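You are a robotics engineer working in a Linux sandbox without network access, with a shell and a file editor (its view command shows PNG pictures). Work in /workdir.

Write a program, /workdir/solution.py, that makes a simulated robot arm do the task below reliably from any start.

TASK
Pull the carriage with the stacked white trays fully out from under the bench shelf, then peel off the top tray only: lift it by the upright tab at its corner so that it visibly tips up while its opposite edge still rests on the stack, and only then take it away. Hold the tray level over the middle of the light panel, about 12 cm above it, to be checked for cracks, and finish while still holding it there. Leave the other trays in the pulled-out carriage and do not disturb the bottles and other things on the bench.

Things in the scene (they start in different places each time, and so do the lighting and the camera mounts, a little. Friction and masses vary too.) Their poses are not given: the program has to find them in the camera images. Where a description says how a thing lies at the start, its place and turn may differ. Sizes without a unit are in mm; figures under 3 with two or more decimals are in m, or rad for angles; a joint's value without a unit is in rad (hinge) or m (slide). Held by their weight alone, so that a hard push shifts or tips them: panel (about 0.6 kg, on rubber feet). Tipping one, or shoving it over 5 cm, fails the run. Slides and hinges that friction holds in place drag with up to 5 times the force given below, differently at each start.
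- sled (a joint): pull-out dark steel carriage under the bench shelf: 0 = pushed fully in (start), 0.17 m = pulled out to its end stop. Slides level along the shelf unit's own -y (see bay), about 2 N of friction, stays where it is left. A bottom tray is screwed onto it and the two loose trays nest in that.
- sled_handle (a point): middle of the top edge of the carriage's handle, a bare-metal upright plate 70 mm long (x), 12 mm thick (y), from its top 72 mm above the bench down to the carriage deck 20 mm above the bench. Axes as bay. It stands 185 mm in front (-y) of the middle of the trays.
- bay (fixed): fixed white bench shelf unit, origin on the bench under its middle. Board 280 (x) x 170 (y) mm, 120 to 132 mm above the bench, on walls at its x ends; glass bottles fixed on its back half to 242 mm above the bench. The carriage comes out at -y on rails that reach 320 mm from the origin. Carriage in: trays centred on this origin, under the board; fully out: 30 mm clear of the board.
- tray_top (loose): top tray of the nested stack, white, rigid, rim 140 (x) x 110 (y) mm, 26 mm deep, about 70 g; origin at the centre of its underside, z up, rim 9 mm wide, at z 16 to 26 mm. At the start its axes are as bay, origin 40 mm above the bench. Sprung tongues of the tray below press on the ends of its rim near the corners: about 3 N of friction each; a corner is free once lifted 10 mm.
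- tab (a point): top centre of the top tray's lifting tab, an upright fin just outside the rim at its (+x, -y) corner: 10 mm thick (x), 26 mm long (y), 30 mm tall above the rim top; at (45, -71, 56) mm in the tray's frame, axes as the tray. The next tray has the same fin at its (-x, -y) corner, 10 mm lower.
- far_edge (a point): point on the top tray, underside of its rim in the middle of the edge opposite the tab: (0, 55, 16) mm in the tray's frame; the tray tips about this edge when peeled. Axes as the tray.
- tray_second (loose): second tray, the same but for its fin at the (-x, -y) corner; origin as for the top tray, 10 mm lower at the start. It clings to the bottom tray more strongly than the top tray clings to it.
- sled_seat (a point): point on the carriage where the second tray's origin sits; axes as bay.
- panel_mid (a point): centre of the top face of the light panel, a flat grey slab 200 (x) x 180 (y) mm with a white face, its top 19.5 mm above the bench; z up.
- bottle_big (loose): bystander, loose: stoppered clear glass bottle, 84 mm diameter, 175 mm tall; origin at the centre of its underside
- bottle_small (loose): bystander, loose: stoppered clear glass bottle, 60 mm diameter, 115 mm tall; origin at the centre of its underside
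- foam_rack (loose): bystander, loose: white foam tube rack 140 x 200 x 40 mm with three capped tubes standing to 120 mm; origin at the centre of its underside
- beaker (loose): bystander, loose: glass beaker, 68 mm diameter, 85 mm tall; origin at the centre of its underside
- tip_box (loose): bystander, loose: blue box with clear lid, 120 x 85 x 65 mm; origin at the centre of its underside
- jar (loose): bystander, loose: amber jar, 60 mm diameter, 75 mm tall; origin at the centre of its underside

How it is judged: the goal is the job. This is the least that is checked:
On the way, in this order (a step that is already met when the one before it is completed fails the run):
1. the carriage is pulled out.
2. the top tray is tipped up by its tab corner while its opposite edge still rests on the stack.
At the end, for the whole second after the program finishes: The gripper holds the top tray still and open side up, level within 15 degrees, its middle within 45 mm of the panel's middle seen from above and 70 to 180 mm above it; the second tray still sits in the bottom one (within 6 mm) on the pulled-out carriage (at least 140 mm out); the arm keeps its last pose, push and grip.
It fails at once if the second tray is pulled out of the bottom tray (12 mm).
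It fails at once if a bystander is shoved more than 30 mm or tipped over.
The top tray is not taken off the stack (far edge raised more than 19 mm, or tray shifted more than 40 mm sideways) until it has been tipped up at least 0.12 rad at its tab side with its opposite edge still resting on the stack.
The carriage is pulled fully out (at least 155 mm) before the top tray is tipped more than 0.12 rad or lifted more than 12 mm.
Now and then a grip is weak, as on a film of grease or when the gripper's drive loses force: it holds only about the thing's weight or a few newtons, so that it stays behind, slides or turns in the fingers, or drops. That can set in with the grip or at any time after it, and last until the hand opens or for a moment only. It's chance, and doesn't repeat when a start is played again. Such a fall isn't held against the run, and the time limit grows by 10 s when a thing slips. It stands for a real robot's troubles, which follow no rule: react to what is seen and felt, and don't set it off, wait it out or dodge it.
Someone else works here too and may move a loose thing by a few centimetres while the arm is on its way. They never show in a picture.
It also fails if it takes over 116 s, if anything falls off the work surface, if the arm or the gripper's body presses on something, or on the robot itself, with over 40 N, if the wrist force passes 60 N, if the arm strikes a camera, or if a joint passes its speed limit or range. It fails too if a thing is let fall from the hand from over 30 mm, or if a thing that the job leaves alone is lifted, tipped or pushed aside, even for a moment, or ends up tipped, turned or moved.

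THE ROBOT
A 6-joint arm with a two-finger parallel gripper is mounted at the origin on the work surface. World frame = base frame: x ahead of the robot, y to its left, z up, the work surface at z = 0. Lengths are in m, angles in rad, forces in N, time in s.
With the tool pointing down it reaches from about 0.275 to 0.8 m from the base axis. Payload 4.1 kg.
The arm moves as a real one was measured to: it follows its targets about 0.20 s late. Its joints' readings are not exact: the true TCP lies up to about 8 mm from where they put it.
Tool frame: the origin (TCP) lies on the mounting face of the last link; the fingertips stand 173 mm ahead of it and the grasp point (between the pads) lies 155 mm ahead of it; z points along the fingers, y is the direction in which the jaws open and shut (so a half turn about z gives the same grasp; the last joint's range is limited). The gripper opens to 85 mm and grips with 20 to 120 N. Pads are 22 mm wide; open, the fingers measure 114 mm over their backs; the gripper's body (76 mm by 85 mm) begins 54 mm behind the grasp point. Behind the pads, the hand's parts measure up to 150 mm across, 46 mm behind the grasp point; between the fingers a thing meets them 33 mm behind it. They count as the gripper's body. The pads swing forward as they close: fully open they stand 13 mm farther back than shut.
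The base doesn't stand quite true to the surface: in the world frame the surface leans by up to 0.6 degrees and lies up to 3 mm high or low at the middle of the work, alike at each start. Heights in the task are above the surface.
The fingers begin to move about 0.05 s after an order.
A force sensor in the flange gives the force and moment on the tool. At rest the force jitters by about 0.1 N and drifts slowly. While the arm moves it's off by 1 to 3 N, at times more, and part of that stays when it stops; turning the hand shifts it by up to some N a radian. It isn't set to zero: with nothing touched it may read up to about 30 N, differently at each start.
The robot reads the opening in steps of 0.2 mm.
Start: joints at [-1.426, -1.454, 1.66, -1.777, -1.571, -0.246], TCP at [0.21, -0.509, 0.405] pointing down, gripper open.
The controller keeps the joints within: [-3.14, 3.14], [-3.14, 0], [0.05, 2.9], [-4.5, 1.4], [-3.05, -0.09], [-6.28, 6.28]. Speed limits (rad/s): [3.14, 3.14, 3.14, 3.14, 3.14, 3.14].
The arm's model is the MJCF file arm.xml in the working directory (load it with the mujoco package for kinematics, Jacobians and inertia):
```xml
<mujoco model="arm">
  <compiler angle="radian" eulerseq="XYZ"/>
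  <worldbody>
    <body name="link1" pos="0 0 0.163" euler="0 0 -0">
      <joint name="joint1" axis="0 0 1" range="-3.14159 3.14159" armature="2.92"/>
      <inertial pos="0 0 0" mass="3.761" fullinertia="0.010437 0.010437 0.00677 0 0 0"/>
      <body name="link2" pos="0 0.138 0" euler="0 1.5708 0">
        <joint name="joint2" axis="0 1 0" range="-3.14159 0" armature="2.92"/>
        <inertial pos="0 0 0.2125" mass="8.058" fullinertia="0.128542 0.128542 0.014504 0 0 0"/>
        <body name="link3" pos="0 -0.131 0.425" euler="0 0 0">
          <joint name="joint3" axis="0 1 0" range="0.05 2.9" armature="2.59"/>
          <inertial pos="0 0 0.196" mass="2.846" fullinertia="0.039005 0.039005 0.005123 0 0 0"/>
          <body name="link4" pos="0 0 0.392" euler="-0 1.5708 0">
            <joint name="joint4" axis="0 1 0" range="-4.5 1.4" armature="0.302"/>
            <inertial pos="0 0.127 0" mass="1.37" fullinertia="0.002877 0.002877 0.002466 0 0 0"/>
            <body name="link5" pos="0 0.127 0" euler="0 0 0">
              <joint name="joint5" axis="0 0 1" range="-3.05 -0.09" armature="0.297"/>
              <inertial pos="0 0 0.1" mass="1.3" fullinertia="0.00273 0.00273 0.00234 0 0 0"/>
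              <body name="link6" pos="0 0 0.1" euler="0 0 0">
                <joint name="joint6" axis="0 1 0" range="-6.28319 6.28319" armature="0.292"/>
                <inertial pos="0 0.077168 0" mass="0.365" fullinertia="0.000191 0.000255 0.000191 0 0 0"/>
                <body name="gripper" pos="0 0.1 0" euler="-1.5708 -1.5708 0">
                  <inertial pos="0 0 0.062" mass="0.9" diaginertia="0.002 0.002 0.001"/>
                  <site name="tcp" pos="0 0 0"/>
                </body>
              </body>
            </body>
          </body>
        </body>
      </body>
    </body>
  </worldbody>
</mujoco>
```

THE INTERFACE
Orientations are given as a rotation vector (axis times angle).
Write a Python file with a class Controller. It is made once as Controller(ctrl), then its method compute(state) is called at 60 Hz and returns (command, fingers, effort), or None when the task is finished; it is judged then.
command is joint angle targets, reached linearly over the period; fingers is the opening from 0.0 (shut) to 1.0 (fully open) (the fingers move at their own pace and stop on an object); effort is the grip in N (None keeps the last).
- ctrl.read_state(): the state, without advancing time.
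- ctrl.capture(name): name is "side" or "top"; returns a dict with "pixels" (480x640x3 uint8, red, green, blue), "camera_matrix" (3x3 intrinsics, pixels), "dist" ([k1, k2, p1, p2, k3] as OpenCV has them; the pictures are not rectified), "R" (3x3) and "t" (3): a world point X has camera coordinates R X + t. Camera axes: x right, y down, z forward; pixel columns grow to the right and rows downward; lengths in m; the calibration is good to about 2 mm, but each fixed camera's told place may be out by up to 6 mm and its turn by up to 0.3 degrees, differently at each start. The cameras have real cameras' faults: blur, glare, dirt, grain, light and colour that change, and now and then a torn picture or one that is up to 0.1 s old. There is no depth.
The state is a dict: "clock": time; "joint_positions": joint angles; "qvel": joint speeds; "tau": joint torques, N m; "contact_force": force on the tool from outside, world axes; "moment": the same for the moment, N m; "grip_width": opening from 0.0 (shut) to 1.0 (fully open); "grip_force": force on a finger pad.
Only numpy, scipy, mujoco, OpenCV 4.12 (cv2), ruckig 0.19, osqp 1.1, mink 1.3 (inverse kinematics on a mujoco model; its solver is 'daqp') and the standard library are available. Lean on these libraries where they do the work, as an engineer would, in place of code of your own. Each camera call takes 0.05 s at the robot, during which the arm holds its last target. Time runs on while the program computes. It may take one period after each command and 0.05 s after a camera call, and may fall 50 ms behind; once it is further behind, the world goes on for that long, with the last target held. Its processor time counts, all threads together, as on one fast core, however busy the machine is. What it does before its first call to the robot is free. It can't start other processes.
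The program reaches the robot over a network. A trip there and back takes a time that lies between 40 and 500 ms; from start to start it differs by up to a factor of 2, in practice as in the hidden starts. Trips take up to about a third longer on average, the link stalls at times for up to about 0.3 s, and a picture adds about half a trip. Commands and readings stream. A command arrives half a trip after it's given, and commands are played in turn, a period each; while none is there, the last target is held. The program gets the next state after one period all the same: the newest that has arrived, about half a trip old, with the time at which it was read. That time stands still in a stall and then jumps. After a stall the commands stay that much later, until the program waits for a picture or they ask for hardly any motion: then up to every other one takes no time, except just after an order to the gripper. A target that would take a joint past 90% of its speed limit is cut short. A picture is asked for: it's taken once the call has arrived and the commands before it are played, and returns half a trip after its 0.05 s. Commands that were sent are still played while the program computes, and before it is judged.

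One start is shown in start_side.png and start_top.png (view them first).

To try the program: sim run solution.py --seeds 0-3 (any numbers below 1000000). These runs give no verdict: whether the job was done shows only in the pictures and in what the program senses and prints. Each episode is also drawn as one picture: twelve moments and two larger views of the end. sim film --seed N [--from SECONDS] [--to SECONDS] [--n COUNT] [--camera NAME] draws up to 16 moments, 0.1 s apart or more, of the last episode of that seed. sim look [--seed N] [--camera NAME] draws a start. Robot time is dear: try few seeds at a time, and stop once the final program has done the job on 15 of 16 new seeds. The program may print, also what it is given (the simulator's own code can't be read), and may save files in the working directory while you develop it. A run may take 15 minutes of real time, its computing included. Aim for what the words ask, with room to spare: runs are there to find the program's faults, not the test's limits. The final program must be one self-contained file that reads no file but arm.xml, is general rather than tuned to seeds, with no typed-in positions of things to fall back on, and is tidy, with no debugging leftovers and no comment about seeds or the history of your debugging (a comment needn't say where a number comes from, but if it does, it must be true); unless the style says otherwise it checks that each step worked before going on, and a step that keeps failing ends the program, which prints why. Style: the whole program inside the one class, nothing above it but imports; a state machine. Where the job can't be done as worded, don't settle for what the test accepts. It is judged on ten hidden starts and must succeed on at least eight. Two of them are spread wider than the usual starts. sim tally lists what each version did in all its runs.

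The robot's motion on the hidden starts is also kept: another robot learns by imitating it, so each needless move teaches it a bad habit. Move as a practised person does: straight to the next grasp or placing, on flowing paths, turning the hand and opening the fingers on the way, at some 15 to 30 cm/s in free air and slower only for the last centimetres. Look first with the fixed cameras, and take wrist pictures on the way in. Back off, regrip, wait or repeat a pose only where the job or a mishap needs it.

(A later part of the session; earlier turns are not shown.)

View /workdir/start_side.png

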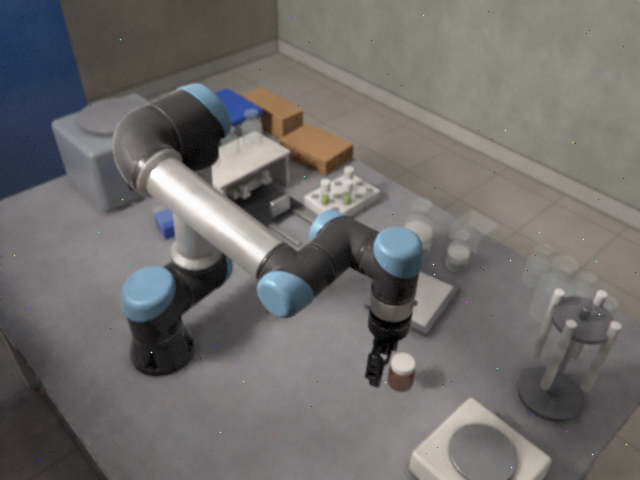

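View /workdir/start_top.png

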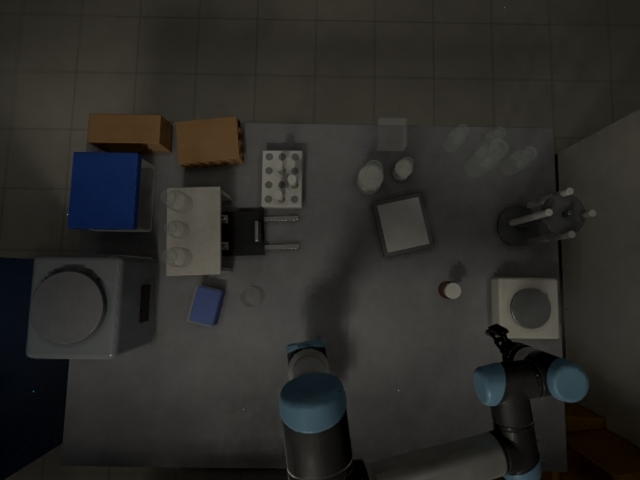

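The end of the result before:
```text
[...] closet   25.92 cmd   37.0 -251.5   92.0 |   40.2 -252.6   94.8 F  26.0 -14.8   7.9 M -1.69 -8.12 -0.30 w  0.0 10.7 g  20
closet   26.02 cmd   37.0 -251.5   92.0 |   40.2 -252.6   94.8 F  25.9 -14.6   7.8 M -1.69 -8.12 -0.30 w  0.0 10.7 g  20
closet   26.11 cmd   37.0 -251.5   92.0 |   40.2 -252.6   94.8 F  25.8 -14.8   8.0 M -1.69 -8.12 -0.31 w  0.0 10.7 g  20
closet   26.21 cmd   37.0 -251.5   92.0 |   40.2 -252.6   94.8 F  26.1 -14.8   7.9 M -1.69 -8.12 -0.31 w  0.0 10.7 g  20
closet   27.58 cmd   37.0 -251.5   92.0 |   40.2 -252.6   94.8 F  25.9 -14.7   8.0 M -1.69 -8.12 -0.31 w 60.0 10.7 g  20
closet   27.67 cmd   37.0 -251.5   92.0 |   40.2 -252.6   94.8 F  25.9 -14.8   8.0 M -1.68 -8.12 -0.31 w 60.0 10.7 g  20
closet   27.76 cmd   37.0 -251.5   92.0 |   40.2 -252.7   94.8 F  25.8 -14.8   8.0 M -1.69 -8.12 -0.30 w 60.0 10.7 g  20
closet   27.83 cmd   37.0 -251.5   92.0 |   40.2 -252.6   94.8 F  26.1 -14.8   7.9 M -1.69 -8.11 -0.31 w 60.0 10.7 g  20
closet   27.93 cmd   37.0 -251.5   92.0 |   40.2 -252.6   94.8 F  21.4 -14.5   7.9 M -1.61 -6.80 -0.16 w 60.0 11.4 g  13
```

```bash
cd /workdir; cat > solution.py <<'E'
import cv2
import mink
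import mujoco
import numpy as np
from ruckig import InputParameter, Ruckig, Trajectory
from scipy.interpolate import BSpline
from scipy.ndimage import map_coordinates
from scipy.optimize import least_squares
from scipy.spatial.transform import Rotation


class Controller:
    """Pulls out the carriage, peels off the top tray and holds it over the light panel.

    A state machine: each state is a generator that yields once per control period and
    returns the name of the next state. Poses are 4x4 matrices; lengths are in metres.
    """

    DT = 1 / 60
    UP = np.array([0.0, 0.0, 1.0])
    MAX_TRIES = 4

    # Hand
    GRASP_AHEAD = 0.155
    FULL_WIDTH = 0.085
    LIGHT_GRIP, FIRM_GRIP = 20.0, 100.0

    # Shelf unit and carriage, in the bay's frame
    BOARD, BOARD_TOP = (0.280, 0.170), 0.132
    HANDLE, HANDLE_TOP, HANDLE_Y = (0.070, 0.012), 0.072, -0.185
    TRAVEL = 0.170
    STACK_Z = 0.040

    # Top tray, in its own frame
    RIM, RIM_TOP, RIM_WIDTH = (0.140, 0.110), 0.026, 0.009
    TAB_THICKNESS = 0.010
    TAB_GRASP = np.array([0.045, -0.071, 0.054])
    FAR_EDGE = np.array([0.0, 0.055, 0.016])
    PEEL_ANGLE = 0.28

    # Light panel
    FACE, PANEL_TOP = (0.170, 0.150), 0.0195
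    HOLD_HEIGHT = 0.120

    def __init__(self, ctrl):
        cv2.setNumThreads(1)
        self.ctrl = ctrl
        model = mujoco.MjModel.from_xml_path("arm.xml")
        self.target = mink.Configuration(model)
        self.reading = mink.Configuration(model)
        self.task = mink.FrameTask("tcp", "site", position_cost=1.0, orientation_cost=0.5)
        self.goal = None
        self.opening, self.effort = self.FULL_WIDTH, self.LIGHT_GRIP
        self.tries = {}
        self.phase, self.steps = "look", None

    def compute(self, state):
        self.sense(state)
        while self.phase != "finished":
            if self.steps is None:
                self.steps = getattr(self, self.phase)()
            try:
                next(self.steps)
                return self.target.q, self.opening / self.FULL_WIDTH, self.effort
            except StopIteration as end:
                self.phase, self.steps = end.value, None
        return None

    def sense(self, state):
        self.reading.update(np.array(state["joint_positions"]))
        tcp = self.reading.get_transform_frame_to_world("tcp", "site").as_matrix()
        self.hand = tcp @ self.pose([0, 0, self.GRASP_AHEAD])
        self.force = np.array(state["contact_force"])
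        self.moment = np.array(state["moment"])
        self.width = state["grip_width"] * self.FULL_WIDTH
        self.pad_force = state["grip_force"]
        if self.goal is None:
            self.target.update(self.reading.q)
            self.goal = self.hand

    def retry(self, problem, phase):
        """Names the state that deals with a problem, or ends the run if it keeps recurring."""
        self.tries[problem] = self.tries.get(problem, 0) + 1
        if self.tries[problem] >= self.MAX_TRIES:
            print(f"Giving up: {problem}, {self.MAX_TRIES} times.")
            return "finished"
        print(f"Trying again: {problem}.")
        return phase

    # ------------------------------------------------------------------ states

    def look(self):
        yield
        view = self.snap("top")
        self.bay = self.find_bay(view)
        self.panel = self.find_panel(view)
        if self.bay is None or self.panel is None:
            return self.retry("the shelf unit or the light panel is not to be seen", "look")
        self.handle_y = self.HANDLE_Y
        return "reach_handle"

    def reach_handle(self):
        """Comes down a little in front of the handle, so that closing draws the carriage out."""
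        goal = self.bay @ self.pose([0, self.handle_y - 0.012, self.HANDLE_TOP - 0.012], roll=np.pi)
        spot = goal[:3, 3]
        height = np.clip(self.goal[2, 3] - spot[2], 0.0, 0.19)
        yield from self.follow(self.path([spot + height * self.UP, spot + height / 2 * self.UP],
                                         goal, opening=0.068))
        yield from self.settle()
        return "take_handle"

    def take_handle(self):
        """Leaves the handle some play: clamped, it would bind the arm against the rails."""
        offset = yield from self.close_by_feel(self.bay[:3, 1], self.HANDLE[1], 0.0135, 0.05)
        if offset is None:
            return self.retry("the fingers missed the handle", "reach_handle")
        self.handle_y = self.in_bay(self.goal)[1] + offset
        return "pull"

    def pull(self):
        inward = self.bay[:3, 1]
        stop = self.handle_y - self.TRAVEL
        drag = []
        for _ in self.follow(self.path([], self.shifted((stop - self.in_bay(self.goal)[1]) * inward),
                                       speed=0.17)):
            drag.append(self.force @ inward)
            yield
        limit = np.median(drag[len(drag) // 2:]) + 6.0
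        while self.force @ inward < limit and self.in_bay(self.goal)[1] > stop - 0.015:
            # The target never runs far ahead of the arm, which bounds the push on the end stop.
            if self.in_bay(self.hand)[1] - self.in_bay(self.goal)[1] < 0.0025:
                self.command(self.shifted(-0.004 * self.DT * inward))
            yield
        end = self.in_bay(self.hand)[1] + (self.width - self.HANDLE[1]) / 2
        print('stop', stop, end)
        self.tray = self.bay @ self.pose([0, end - self.HANDLE_Y, self.STACK_Z])
        return "reach_tab"

    def reach_tab(self):
        self.opening = 0.046
        goal = self.tray @ self.tab_grip()
        here, spot = self.goal[:3, 3], goal[:3, 3]
        via = [here + 0.05 * self.UP, here + 0.08 * self.UP, spot + 0.05 * self.UP]
        yield from self.follow(self.path(via, goal, speed=0.16, turn=(0.12, 0.85)))
        yield from self.settle()
        return "take_tab"

    def take_tab(self):
        offset = yield from self.close_by_feel(self.tray[:3, 0], self.TAB_THICKNESS, 0.0, 0.03,
                                               centre=True)
        print('tab', offset, self.width)
        self.effort = self.FIRM_GRIP
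        yield
        panel = self.find_panel(self.snap("top"), near=self.panel)
        if panel is not None:
            self.panel = panel
        yield
        self.tray = self.goal @ np.linalg.inv(self.tab_grip())
        return "peel"

    def peel(self):
        hinge = self.tray @ self.pose(self.FAR_EDGE)
        grip = np.linalg.inv(hinge) @ self.goal
        for share in self.timing(self.PEEL_ANGLE, 0.35, 1.0):
            self.command(hinge @ self.pose(roll=-share * self.PEEL_ANGLE) @ grip)
            yield
        yield from self.settle(0.004)
        if not self.holding():
            return "finished"
        return "carry"

    def carry(self):
        goal = self.hold_pose() @ self.tab_grip()
        here, spot = self.goal[:3, 3], goal[:3, 3]
        via = [here + 0.06 * self.UP, here + 0.11 * self.UP, spot + 0.04 * self.UP]
        yield from self.follow(self.path(via, goal, accel=0.25, turn=(0.1, 0.6)))
        yield from self.settle()
        return "inspect"

    def inspect(self):
        self.snap("side")
        self.snap("top")
        yield
        return "finished"

    # ------------------------------------------------------------------ geometry

    @staticmethod
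    def pose(position=(0, 0, 0), yaw=0.0, roll=0.0, pitch=0.0):
        matrix = np.eye(4)
        matrix[:3, :3] = Rotation.from_euler("xyz", [roll, pitch, yaw]).as_matrix()
        matrix[:3, 3] = position
        return matrix

    @staticmethod
    def heading(pose):
        return np.arctan2(pose[1, 0], pose[0, 0])

    def in_bay(self, pose):
        return (pose[:3, 3] - self.bay[:3, 3]) @ self.bay[:3, :3]

    def shifted(self, step):
        return self.pose(step) @ self.goal

    def tab_grip(self):
        return self.pose(self.TAB_GRASP, yaw=-np.pi / 2, roll=np.pi)

    def hold_pose(self):
        height = self.PANEL_TOP + self.HOLD_HEIGHT
        return self.pose([*self.panel[:2, 3], height], self.heading(self.bay))

    def holding(self):
        return 0.005 < self.width < 0.014

    # ------------------------------------------------------------------ motion

    def command(self, goal):
        self.goal = goal
        self.task.set_target(mink.SE3.from_matrix(goal @ self.pose([0, 0, -self.GRASP_AHEAD])))
        for _ in range(2):
            velocity = mink.solve_ik(self.target, [self.task], self.DT, "daqp", damping=1e-6)
            self.target.integrate_inplace(velocity, self.DT)

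    def timing(self, length, speed, accel):
        """Share of the way covered at each period of a jerk-limited move."""
        request = InputParameter(1)
        request.current_position, request.target_position = [0.0], [length]
        request.max_velocity, request.max_acceleration = [speed], [accel]
        request.max_jerk = [4 * accel]
        move = Trajectory(1)
        Ruckig(1).calculate(request, move)
        times = np.linspace(0, move.duration, int(move.duration / self.DT) + 2)[1:]
        return np.array([move.at_time(t)[0][0] for t in times]) / length

    def path(self, via, goal, speed=0.27, accel=0.45, turn=(0.0, 0.75), opening=None):
        """Poses and openings along a spline shaped by the via points.

        The hand turns and opens during the share of the time given by turn.
        """
        points = np.array([self.goal[:3, 3], *via, goal[:3, 3]])
        degree = min(3, len(points) - 1)
        knots = np.r_[[0] * degree, np.linspace(0, 1, len(points) - degree + 1), [1] * degree]
        curve = BSpline(knots, points, degree)(np.linspace(0, 1, 1000))
        along = np.r_[0, np.cumsum(np.linalg.norm(np.diff(curve, axis=0), axis=1))]
        shares = self.timing(max(along[-1], 1e-4), speed, accel)
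        twist = Rotation.from_matrix(goal[:3, :3] @ self.goal[:3, :3].T).as_rotvec()
        count = max(len(shares), int(np.linalg.norm(twist) / (turn[1] - turn[0]) / self.DT))
        clock = np.linspace(0, 1, count + 1)[1:]
        shares = np.interp(clock, np.linspace(0, 1, len(shares) + 1), np.r_[0, shares])
        blend = np.clip((clock - turn[0]) / (turn[1] - turn[0]), 0, 1)
        blend = blend * blend * (3 - 2 * blend)
        poses = np.tile(np.eye(4), (count, 1, 1))
        poses[:, :3, :3] = Rotation.from_rotvec(np.outer(blend, twist)).as_matrix() @ self.goal[:3, :3]
        for axis in range(3):
            poses[:, axis, 3] = np.interp(shares * along[-1], along, curve[:, axis])
        change = 0.0 if opening is None else opening - self.opening
        return zip(poses, self.opening + blend * change)

    def follow(self, path):
        for goal, self.opening in path:
            self.command(goal)
            yield

    def settle(self, tolerance=0.0015):
        """Waits until the readings show that the arm has arrived."""
        for _ in range(90):
            if np.linalg.norm(self.hand[:3, 3] - self.goal[:3, 3]) < tolerance:
                return
            yield

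    def close_by_feel(self, axis, thickness, opening, speed, centre=False):
        """Closes on a plate and returns its offset along axis, from the width at first touch."""
        lever = np.cross(self.goal[:3, 2], axis)
        free, offset, moved, before = [self.moment @ lever], None, 0.0, self.width
        for _ in range(300):
            self.opening = max(opening, self.opening - speed * self.DT)
            if offset is None:
                push = self.moment @ lever - np.median(free[-15:])
                free.append(self.moment @ lever)
                if abs(push) > 0.12:
                    offset = np.sign(push) * max(0.0, (self.width + before) / 2 - thickness) / 2
                before = self.width
            elif centre:
                step = np.clip(offset - moved, -0.02 * self.DT, 0.02 * self.DT)
                moved += step
                self.command(self.shifted(step * axis))
            if self.width < thickness + 0.002 and not (centre and offset and abs(offset - moved) > 1e-6):
                break
            yield
        return offset

    # ------------------------------------------------------------------ vision

    def snap(self, name):
        """A rectified picture as log brightness, with its 3x4 projection matrix."""
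        shot = self.ctrl.capture(name)
        lens = np.array(shot["camera_matrix"], float)
        grey = cv2.cvtColor(shot["pixels"], cv2.COLOR_RGB2GRAY).astype(np.float32)
        grey = cv2.GaussianBlur(cv2.undistort(grey, lens, np.array(shot["dist"], float)), (0, 0), 0.7)
        return {"grey": grey, "matrix": lens @ np.c_[shot["R"], shot["t"]]}

    @staticmethod
    def project(view, pose, points):
        matrix = view["matrix"] @ pose
        image = points @ matrix[:, :3].T + matrix[:, 3]
        return image[:, :2] / image[:, 2:]

    @staticmethod
    def outline(size, z, centre=(0.0, 0.0), spacing=0.008):
        """Points and tangents around a level rectangle that is brighter than its surroundings."""
        corners = np.array([[1, -1], [1, 1], [-1, 1], [-1, -1], [1, -1]]) * size / 2 + centre
        rows = []
        for a, b in zip(corners, corners[1:]):
            length = np.linalg.norm(b - a)
            count = max(1, round(length / spacing))
            rows += [[*(a + (b - a) * (i + 0.5) / count), z, *(b - a) / length, 0] for i in range(count)]
        return np.array(rows)

    def profiles(self, view, pose, model, reach):
        """Brightness slopes across each model edge: pixel, normal, offsets and slopes."""
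        pixels = self.project(view, pose, model[:, :3])
        tangents = self.project(view, pose, model[:, :3] + 1e-3 * model[:, 3:]) - pixels
        normals = tangents[:, ::-1] * [1, -1] / np.linalg.norm(tangents, axis=1, keepdims=True)
        offsets = np.arange(-reach, reach + 0.01, 0.25)
        line = pixels[:, None] + offsets[:, None] * normals[:, None]
        inner, outer = (map_coordinates(view["grey"], (line + side * normals[:, None]).T[::-1],
                                        order=1, mode="nearest").T for side in (0.7, -0.7))
        return pixels, normals, offsets, (inner - outer) / (np.median(view["grey"]) + 1)

    def refine(self, view, model, start):
        """Fits a level pose (x, y, yaw) to the edges; also gives the share of edges that agree."""
        place = lambda p: self.pose([p[0], p[1], 0], p[2])
        params = np.array(start, float)
        for reach in (4, 2.5, 2.5):
            pixels, normals, offsets, slopes = self.profiles(view, place(params), model, reach)
            found = pixels + offsets[slopes.argmax(1), None] * normals
            misfit = lambda p: ((self.project(view, place(p), model[:, :3]) - found) * normals).sum(1)
            params = least_squares(misfit, params, loss="cauchy", f_scale=0.4, x_scale=0.01).x
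        return place(params), np.mean((np.abs(misfit(params)) < 0.8) & (slopes.max(1) > 0.04))

    def rectangles(self, view, size, z, centre, span, yaws):
        """Best (score, x, y, yaw) for a bright level rectangle at height z, for each yaw."""
        cell = 0.0045
        count = int(span / cell)
        hx, hy = (round(side / 2 / cell) for side in size)
        levels = np.log(view["grey"] + 8)
        found = []
        for yaw in yaws:
            plane = self.pose([*centre, z], yaw) @ self.pose([-span / 2, -span / 2, 0])
            warp = (view["matrix"] @ plane)[:, [0, 1, 3]] * [cell, cell, 1]
            image = cv2.warpPerspective(levels, warp, (count, count), borderMode=cv2.BORDER_REPLICATE,
                                        flags=cv2.INTER_LINEAR | cv2.WARP_INVERSE_MAP)
            gx, gy = cv2.Sobel(image, -1, 1, 0), cv2.Sobel(image, -1, 0, 1)
            norm = cv2.magnitude(gx, gy) + 0.24
            ex, ey = cv2.blur(gx / norm, (1, 2 * hy - 1)), cv2.blur(gy / norm, (2 * hx - 1, 1))
            sides = np.array([ex[hy:-hy, :-2 * hx], -ex[hy:-hy, 2 * hx:],
                              ey[:-2 * hy, hx:-hx], -ey[2 * hy:, hx:-hx]])
            _, score, _, (i, j) = cv2.minMaxLoc((sides.min(0) + sides.mean(0)) / 2)
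            found.append((score, *(plane @ [(i + hx) * cell, (j + hy) * cell, 0, 1])[:2], yaw))
        return sorted(found, reverse=True)

    def search_bench(self, view, size, z):
        """Looks for a rectangle at any turn wherever the arm can reach."""
        return self.rectangles(view, size, z, (0.5, 0.0), 1.4, np.radians(np.arange(-90, 90, 5)))[0]

    def find_bay(self, view):
        _, x, y, yaw = self.search_bench(view, self.BOARD, self.BOARD_TOP)
        board = self.outline(self.BOARD, self.BOARD_TOP)
        front = np.vstack([self.outline(self.HANDLE, self.HANDLE_TOP, (0, self.HANDLE_Y))]
                          + [self.outline((0.016, 0.1), 0.012, (side, -0.27)) for side in (-0.05, 0.05)])
        bay, agreement = max((self.refine(view, np.vstack([board, front]), (x, y, yaw + flip))
                              for flip in (0, np.pi)), key=lambda fit: fit[1])
        print('bay', bay[:2, 3], self.heading(bay), agreement)
        return bay if agreement > 0.75 else None

    def find_panel(self, view, near=None):
        if near is None:
            best = self.search_bench(view, self.FACE, self.PANEL_TOP)
        else:
            yaws = self.heading(near) + np.radians(np.arange(-24, 25, 4))
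            best = self.rectangles(view, self.FACE, self.PANEL_TOP, near[:2, 3], 0.33, yaws)[0]
        panel, agreement = self.refine(view, self.outline(self.FACE, self.PANEL_TOP), best[1:])
        print('panel', panel[:2, 3], self.heading(panel), best[0], agreement)
        return panel if agreement > 0.55 else None
E
cat > dbg_tail.py <<'E'


import pickle as _pk
_Base = Controller
class _Ctl:
    def __init__(s, c, o): s.c=c; s.o=o
    def read_state(s): return s.c.read_state()
    def capture(s, n):
        r=s.c.capture(n); o=s.o
        o._put(('pic',dict(phase=o.phase,name=n,shot=r,hand=o.hand,goal=o.goal,t=o._t)))
        return r
class Controller(_Base):
    def __init__(s, c):
        super().__init__(_Ctl(c,s)); s._buf=[]; s._f=None; s._ph=None; s._tl=[]
    def _put(s, x):
        s._buf.append(x)
        if s._f is None and getattr(s,'bay',None) is not None:
            s._f=open('/workdir/data/r_%d_%d.pkl'%tuple(np.round(s.bay[:2,3]*100)),'wb'); print(s._f.name)
            s._buf.append(('bay',s.bay))
        if s._f:
            for b in s._buf: _pk.dump(b,s._f)
            s._f.flush(); s._buf=[]
    def _hook(s, r): return r
    def compute(s, st):
        s._t=st['clock']; r=super().compute(st)
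        if s.phase!=s._ph: s._ph=s.phase; s._tl.append('%s@%.1f'%(s.phase,s._t))
        s._put(('log',(s.phase,s._t,*s.goal[:3,3],*s.hand[:3,3],*s.force,*s.moment,s.opening,s.width,s.pad_force)))
        if r is None: print(' '.join(s._tl))
        return s._hook(r)
E
cat > ld.py <<'E'
import pickle,numpy as np
def load(p):
    f=open(p,'rb');d=dict(log=[],pic=[],bay=[])
    try:
        while 1: k,v=pickle.load(f);d[k].append(v)
    except EOFError: pass
    return d
if __name__=='__main__':
    import sys
    d=load(sys.argv[1]);B=d['bay'][0][:3,:3];o=d['bay'][0][:3,3];k=int(sys.argv[2]);tags=sys.argv[3:];f0=None
    for i,r in enumerate(d['log']):
        a=np.array(r[1:])
        if not tags or r[0] in tags:
            if f0 is None: f0=a[7:10];m0=a[10:13]
            if i%k==0: print('%-9s %6.2f'%(r[0][:9],a[0]),'%6.1f %6.1f %6.1f'%tuple((a[1:4]-o)@B*1e3),'| %6.1f %6.1f %6.1f'%tuple((a[4:7]-o)@B*1e3),'F %5.1f %5.1f %5.1f'%tuple((a[7:10]-f0)@B),'M %5.2f %5.2f %5.2f'%tuple((a[10:13]-m0)@B),'w %4.1f %4.1f g %3.0f'%(a[13]*1e3,a[14]*1e3,a[15]))
E
cat > t1.py <<'E'
import pickle,numpy as np,time
from solution import Controller
class C:
    def capture(s,n): return s.d[n][s.k]
c=C();k=Controller(c)
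for i in range(12):
    c.d=pickle.load(open(f'data/s{i}.pkl','rb'))
    for c.k in (0,1,2):
        t=time.process_time();v=k.snap('top');k.find_bay(v);k.find_panel(v)
print(time.process_time()-t)
E
python t1.py | paste - -
```

```text
bay [0.44911954 0.30287749] -0.0015023689127601795 0.9789473684210527	panel [ 0.48670362 -0.42532703] -0.2828438185525678 0.8729374408721924 1.0
bay [0.44911865 0.30283227] -0.0013474746598209286 0.9789473684210527	panel [ 0.48667419 -0.42531976] -0.28276350715306275 0.8725985288619995 1.0
bay [0.44898467 0.30285418] -0.0010750195105861202 0.9789473684210527	panel [ 0.48667789 -0.42531847] -0.28327079051418014 0.8727926015853882 1.0
bay [0.41729879 0.37883721] 0.5548858866269083 0.9842105263157894	panel [ 0.51500095 -0.23589001] 0.17403573985896115 0.8676549196243286 1.0
bay [0.41728478 0.37883227] 0.5548985288632013 0.9842105263157894	panel [ 0.51497323 -0.23593451] 0.17390383064310863 0.8664057850837708 1.0
bay [0.41725558 0.37881421] 0.5548710744216212 0.9842105263157894	panel [ 0.51498692 -0.23592585] 0.17438199087472853 0.8670315742492676 1.0
bay [0.56030329 0.30620429] 0.03644209350565365 0.968421052631579	panel [ 0.60283409 -0.33340806] 0.0983326451006183 0.893402099609375 1.0
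bay [0.56031521 0.30622978] 0.036426605809482204 0.968421052631579	panel [ 0.60275146 -0.33354912] 0.09964547034456381 0.8931260704994202 1.0
bay [0.56032642 0.30621438] 0.03636990339065036 0.968421052631579	panel [ 0.60270674 -0.3334627 ] 0.09810547157680694 0.8923214673995972 1.0
bay [0.53226263 0.30065315] -0.2761434625131155 0.9631578947368421	panel [ 0.54614661 -0.3218878 ] 0.05340632958720254 0.8488116264343262 1.0
bay [0.53226195 0.30069632] -0.27598687515085923 0.9631578947368421	panel [ 0.54608721 -0.3219398 ] 0.05363437983044919 0.84914630651474 1.0
bay [0.53228731 0.3006806 ] -0.276176268917708 0.9631578947368421	panel [ 0.54608459 -0.3218858 ] 0.05342238916830145 0.8491169810295105 1.0
bay [0.53001694 0.31017925] -0.37695608442319656 0.9421052631578948	panel [ 0.66350997 -0.17215916] 0.16882356038104704 0.881035566329956 1.0
bay [0.52999051 0.31016985] -0.37687027537235135 0.9421052631578948	panel [ 0.66349599 -0.17213018] 0.16905960634450862 0.8797987699508667 1.0
bay [0.52997549 0.31020395] -0.3766886575160766 0.9473684210526315	panel [ 0.66348641 -0.17213151] 0.1688873991303986 0.8798965215682983 1.0
bay [0.47313592 0.4223812 ] 0.1258633358830788 0.9421052631578948	panel [ 0.56998136 -0.30395989] 0.2809726648101366 0.8824753761291504 1.0
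bay [0.47306815 0.42237694] 0.12630764052286964 0.9368421052631579	panel [ 0.57002155 -0.30400915] 0.280600960942819 0.8828418254852295 1.0
bay [0.47325077 0.42240172] 0.12559262910135657 0.9263157894736842	panel [ 0.56999258 -0.30399848] 0.2808237519660957 0.8826578259468079 1.0
bay [0.48145001 0.2997222 ] -0.3750909666374072 0.9894736842105263	panel [ 0.56060287 -0.31922529] 0.28941535210288355 0.8576637506484985 1.0
bay [0.48142586 0.29971239] -0.37508098235118364 0.9842105263157894	panel [ 0.56050899 -0.31925252] 0.28844157634738166 0.8586428165435791 1.0
bay [0.48151147 0.29969219] -0.3754805969772697 0.9894736842105263	panel [ 0.56063394 -0.3192419 ] 0.2882358645203635 0.8581759929656982 1.0
bay [0.47479096 0.26352538] -0.18042910467009937 0.9789473684210527	panel [ 0.42017929 -0.27747024] -0.03105981278398697 0.8857015371322632 1.0
bay [0.47476811 0.26352895] -0.18033113228547282 0.9789473684210527	panel [ 0.42019789 -0.27744857] -0.03169062198532103 0.8856601715087891 1.0
bay [0.47482232 0.2635078 ] -0.18071812505742832 0.9789473684210527	panel [ 0.42015696 -0.27747191] -0.031989386636868865 0.8860771059989929 1.0
bay [0.53807127 0.32855843] -0.01681544135731012 0.968421052631579	panel [ 0.47939409 -0.28422827] -0.18605818189075438 0.8705422878265381 1.0
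bay [0.53802708 0.32856984] -0.01671900441730699 0.9736842105263158	panel [ 0.47937178 -0.28423426] -0.1859030677408365 0.8716279864311218 1.0
bay [0.53803147 0.32853109] -0.016586815762621426 0.968421052631579	panel [ 0.4794309  -0.28425917] -0.1858598125032025 0.8723889589309692 1.0
bay [0.56677983 0.29231038] -0.2641150857071642 0.9894736842105263	panel [ 0.50059521 -0.3039387 ] 0.19457053153221845 0.842356264591217 1.0
bay [0.5667692  0.29230154] -0.264048647529009 0.9894736842105263	panel [ 0.50059259 -0.3040646 ] 0.192833281378249 0.8437811136245728 1.0
bay [0.56681576 0.29233242] -0.26480003505239164 0.9894736842105263	panel [ 0.50064926 -0.30401114] 0.19587488401615122 0.8418354392051697 1.0
bay [0.4640737  0.24642539] -0.053121921594185065 0.9789473684210527	panel [ 0.6649512  -0.20921992] 0.15144348044468633 0.8652750849723816 1.0
bay [0.46409443 0.24638937] -0.05320326328542169 0.9789473684210527	panel [ 0.66494224 -0.20926355] 0.15132836739328817 0.8638139963150024 1.0
bay [0.46412646 0.24643234] -0.05325470743353915 0.9789473684210527	panel [ 0.66498124 -0.20923776] 0.15106708900001564 0.8655599355697632 1.0
bay [0.56381296 0.28946308] -0.49624311471477905 0.9578947368421052	panel [ 0.38885759 -0.34830176] -0.13048451135423697 0.7982086539268494 1.0
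bay [0.56378738 0.28951628] -0.49616231446512027 0.9631578947368421	panel [ 0.38885485 -0.34839737] -0.13065849065661336 0.7820060849189758 1.0
bay [0.5637936  0.28959362] -0.4960580430865637 0.9631578947368421	panel [ 0.38883055 -0.34842134] -0.13075830238479166 0.7948312759399414 1.0
0.3832836369999981
```

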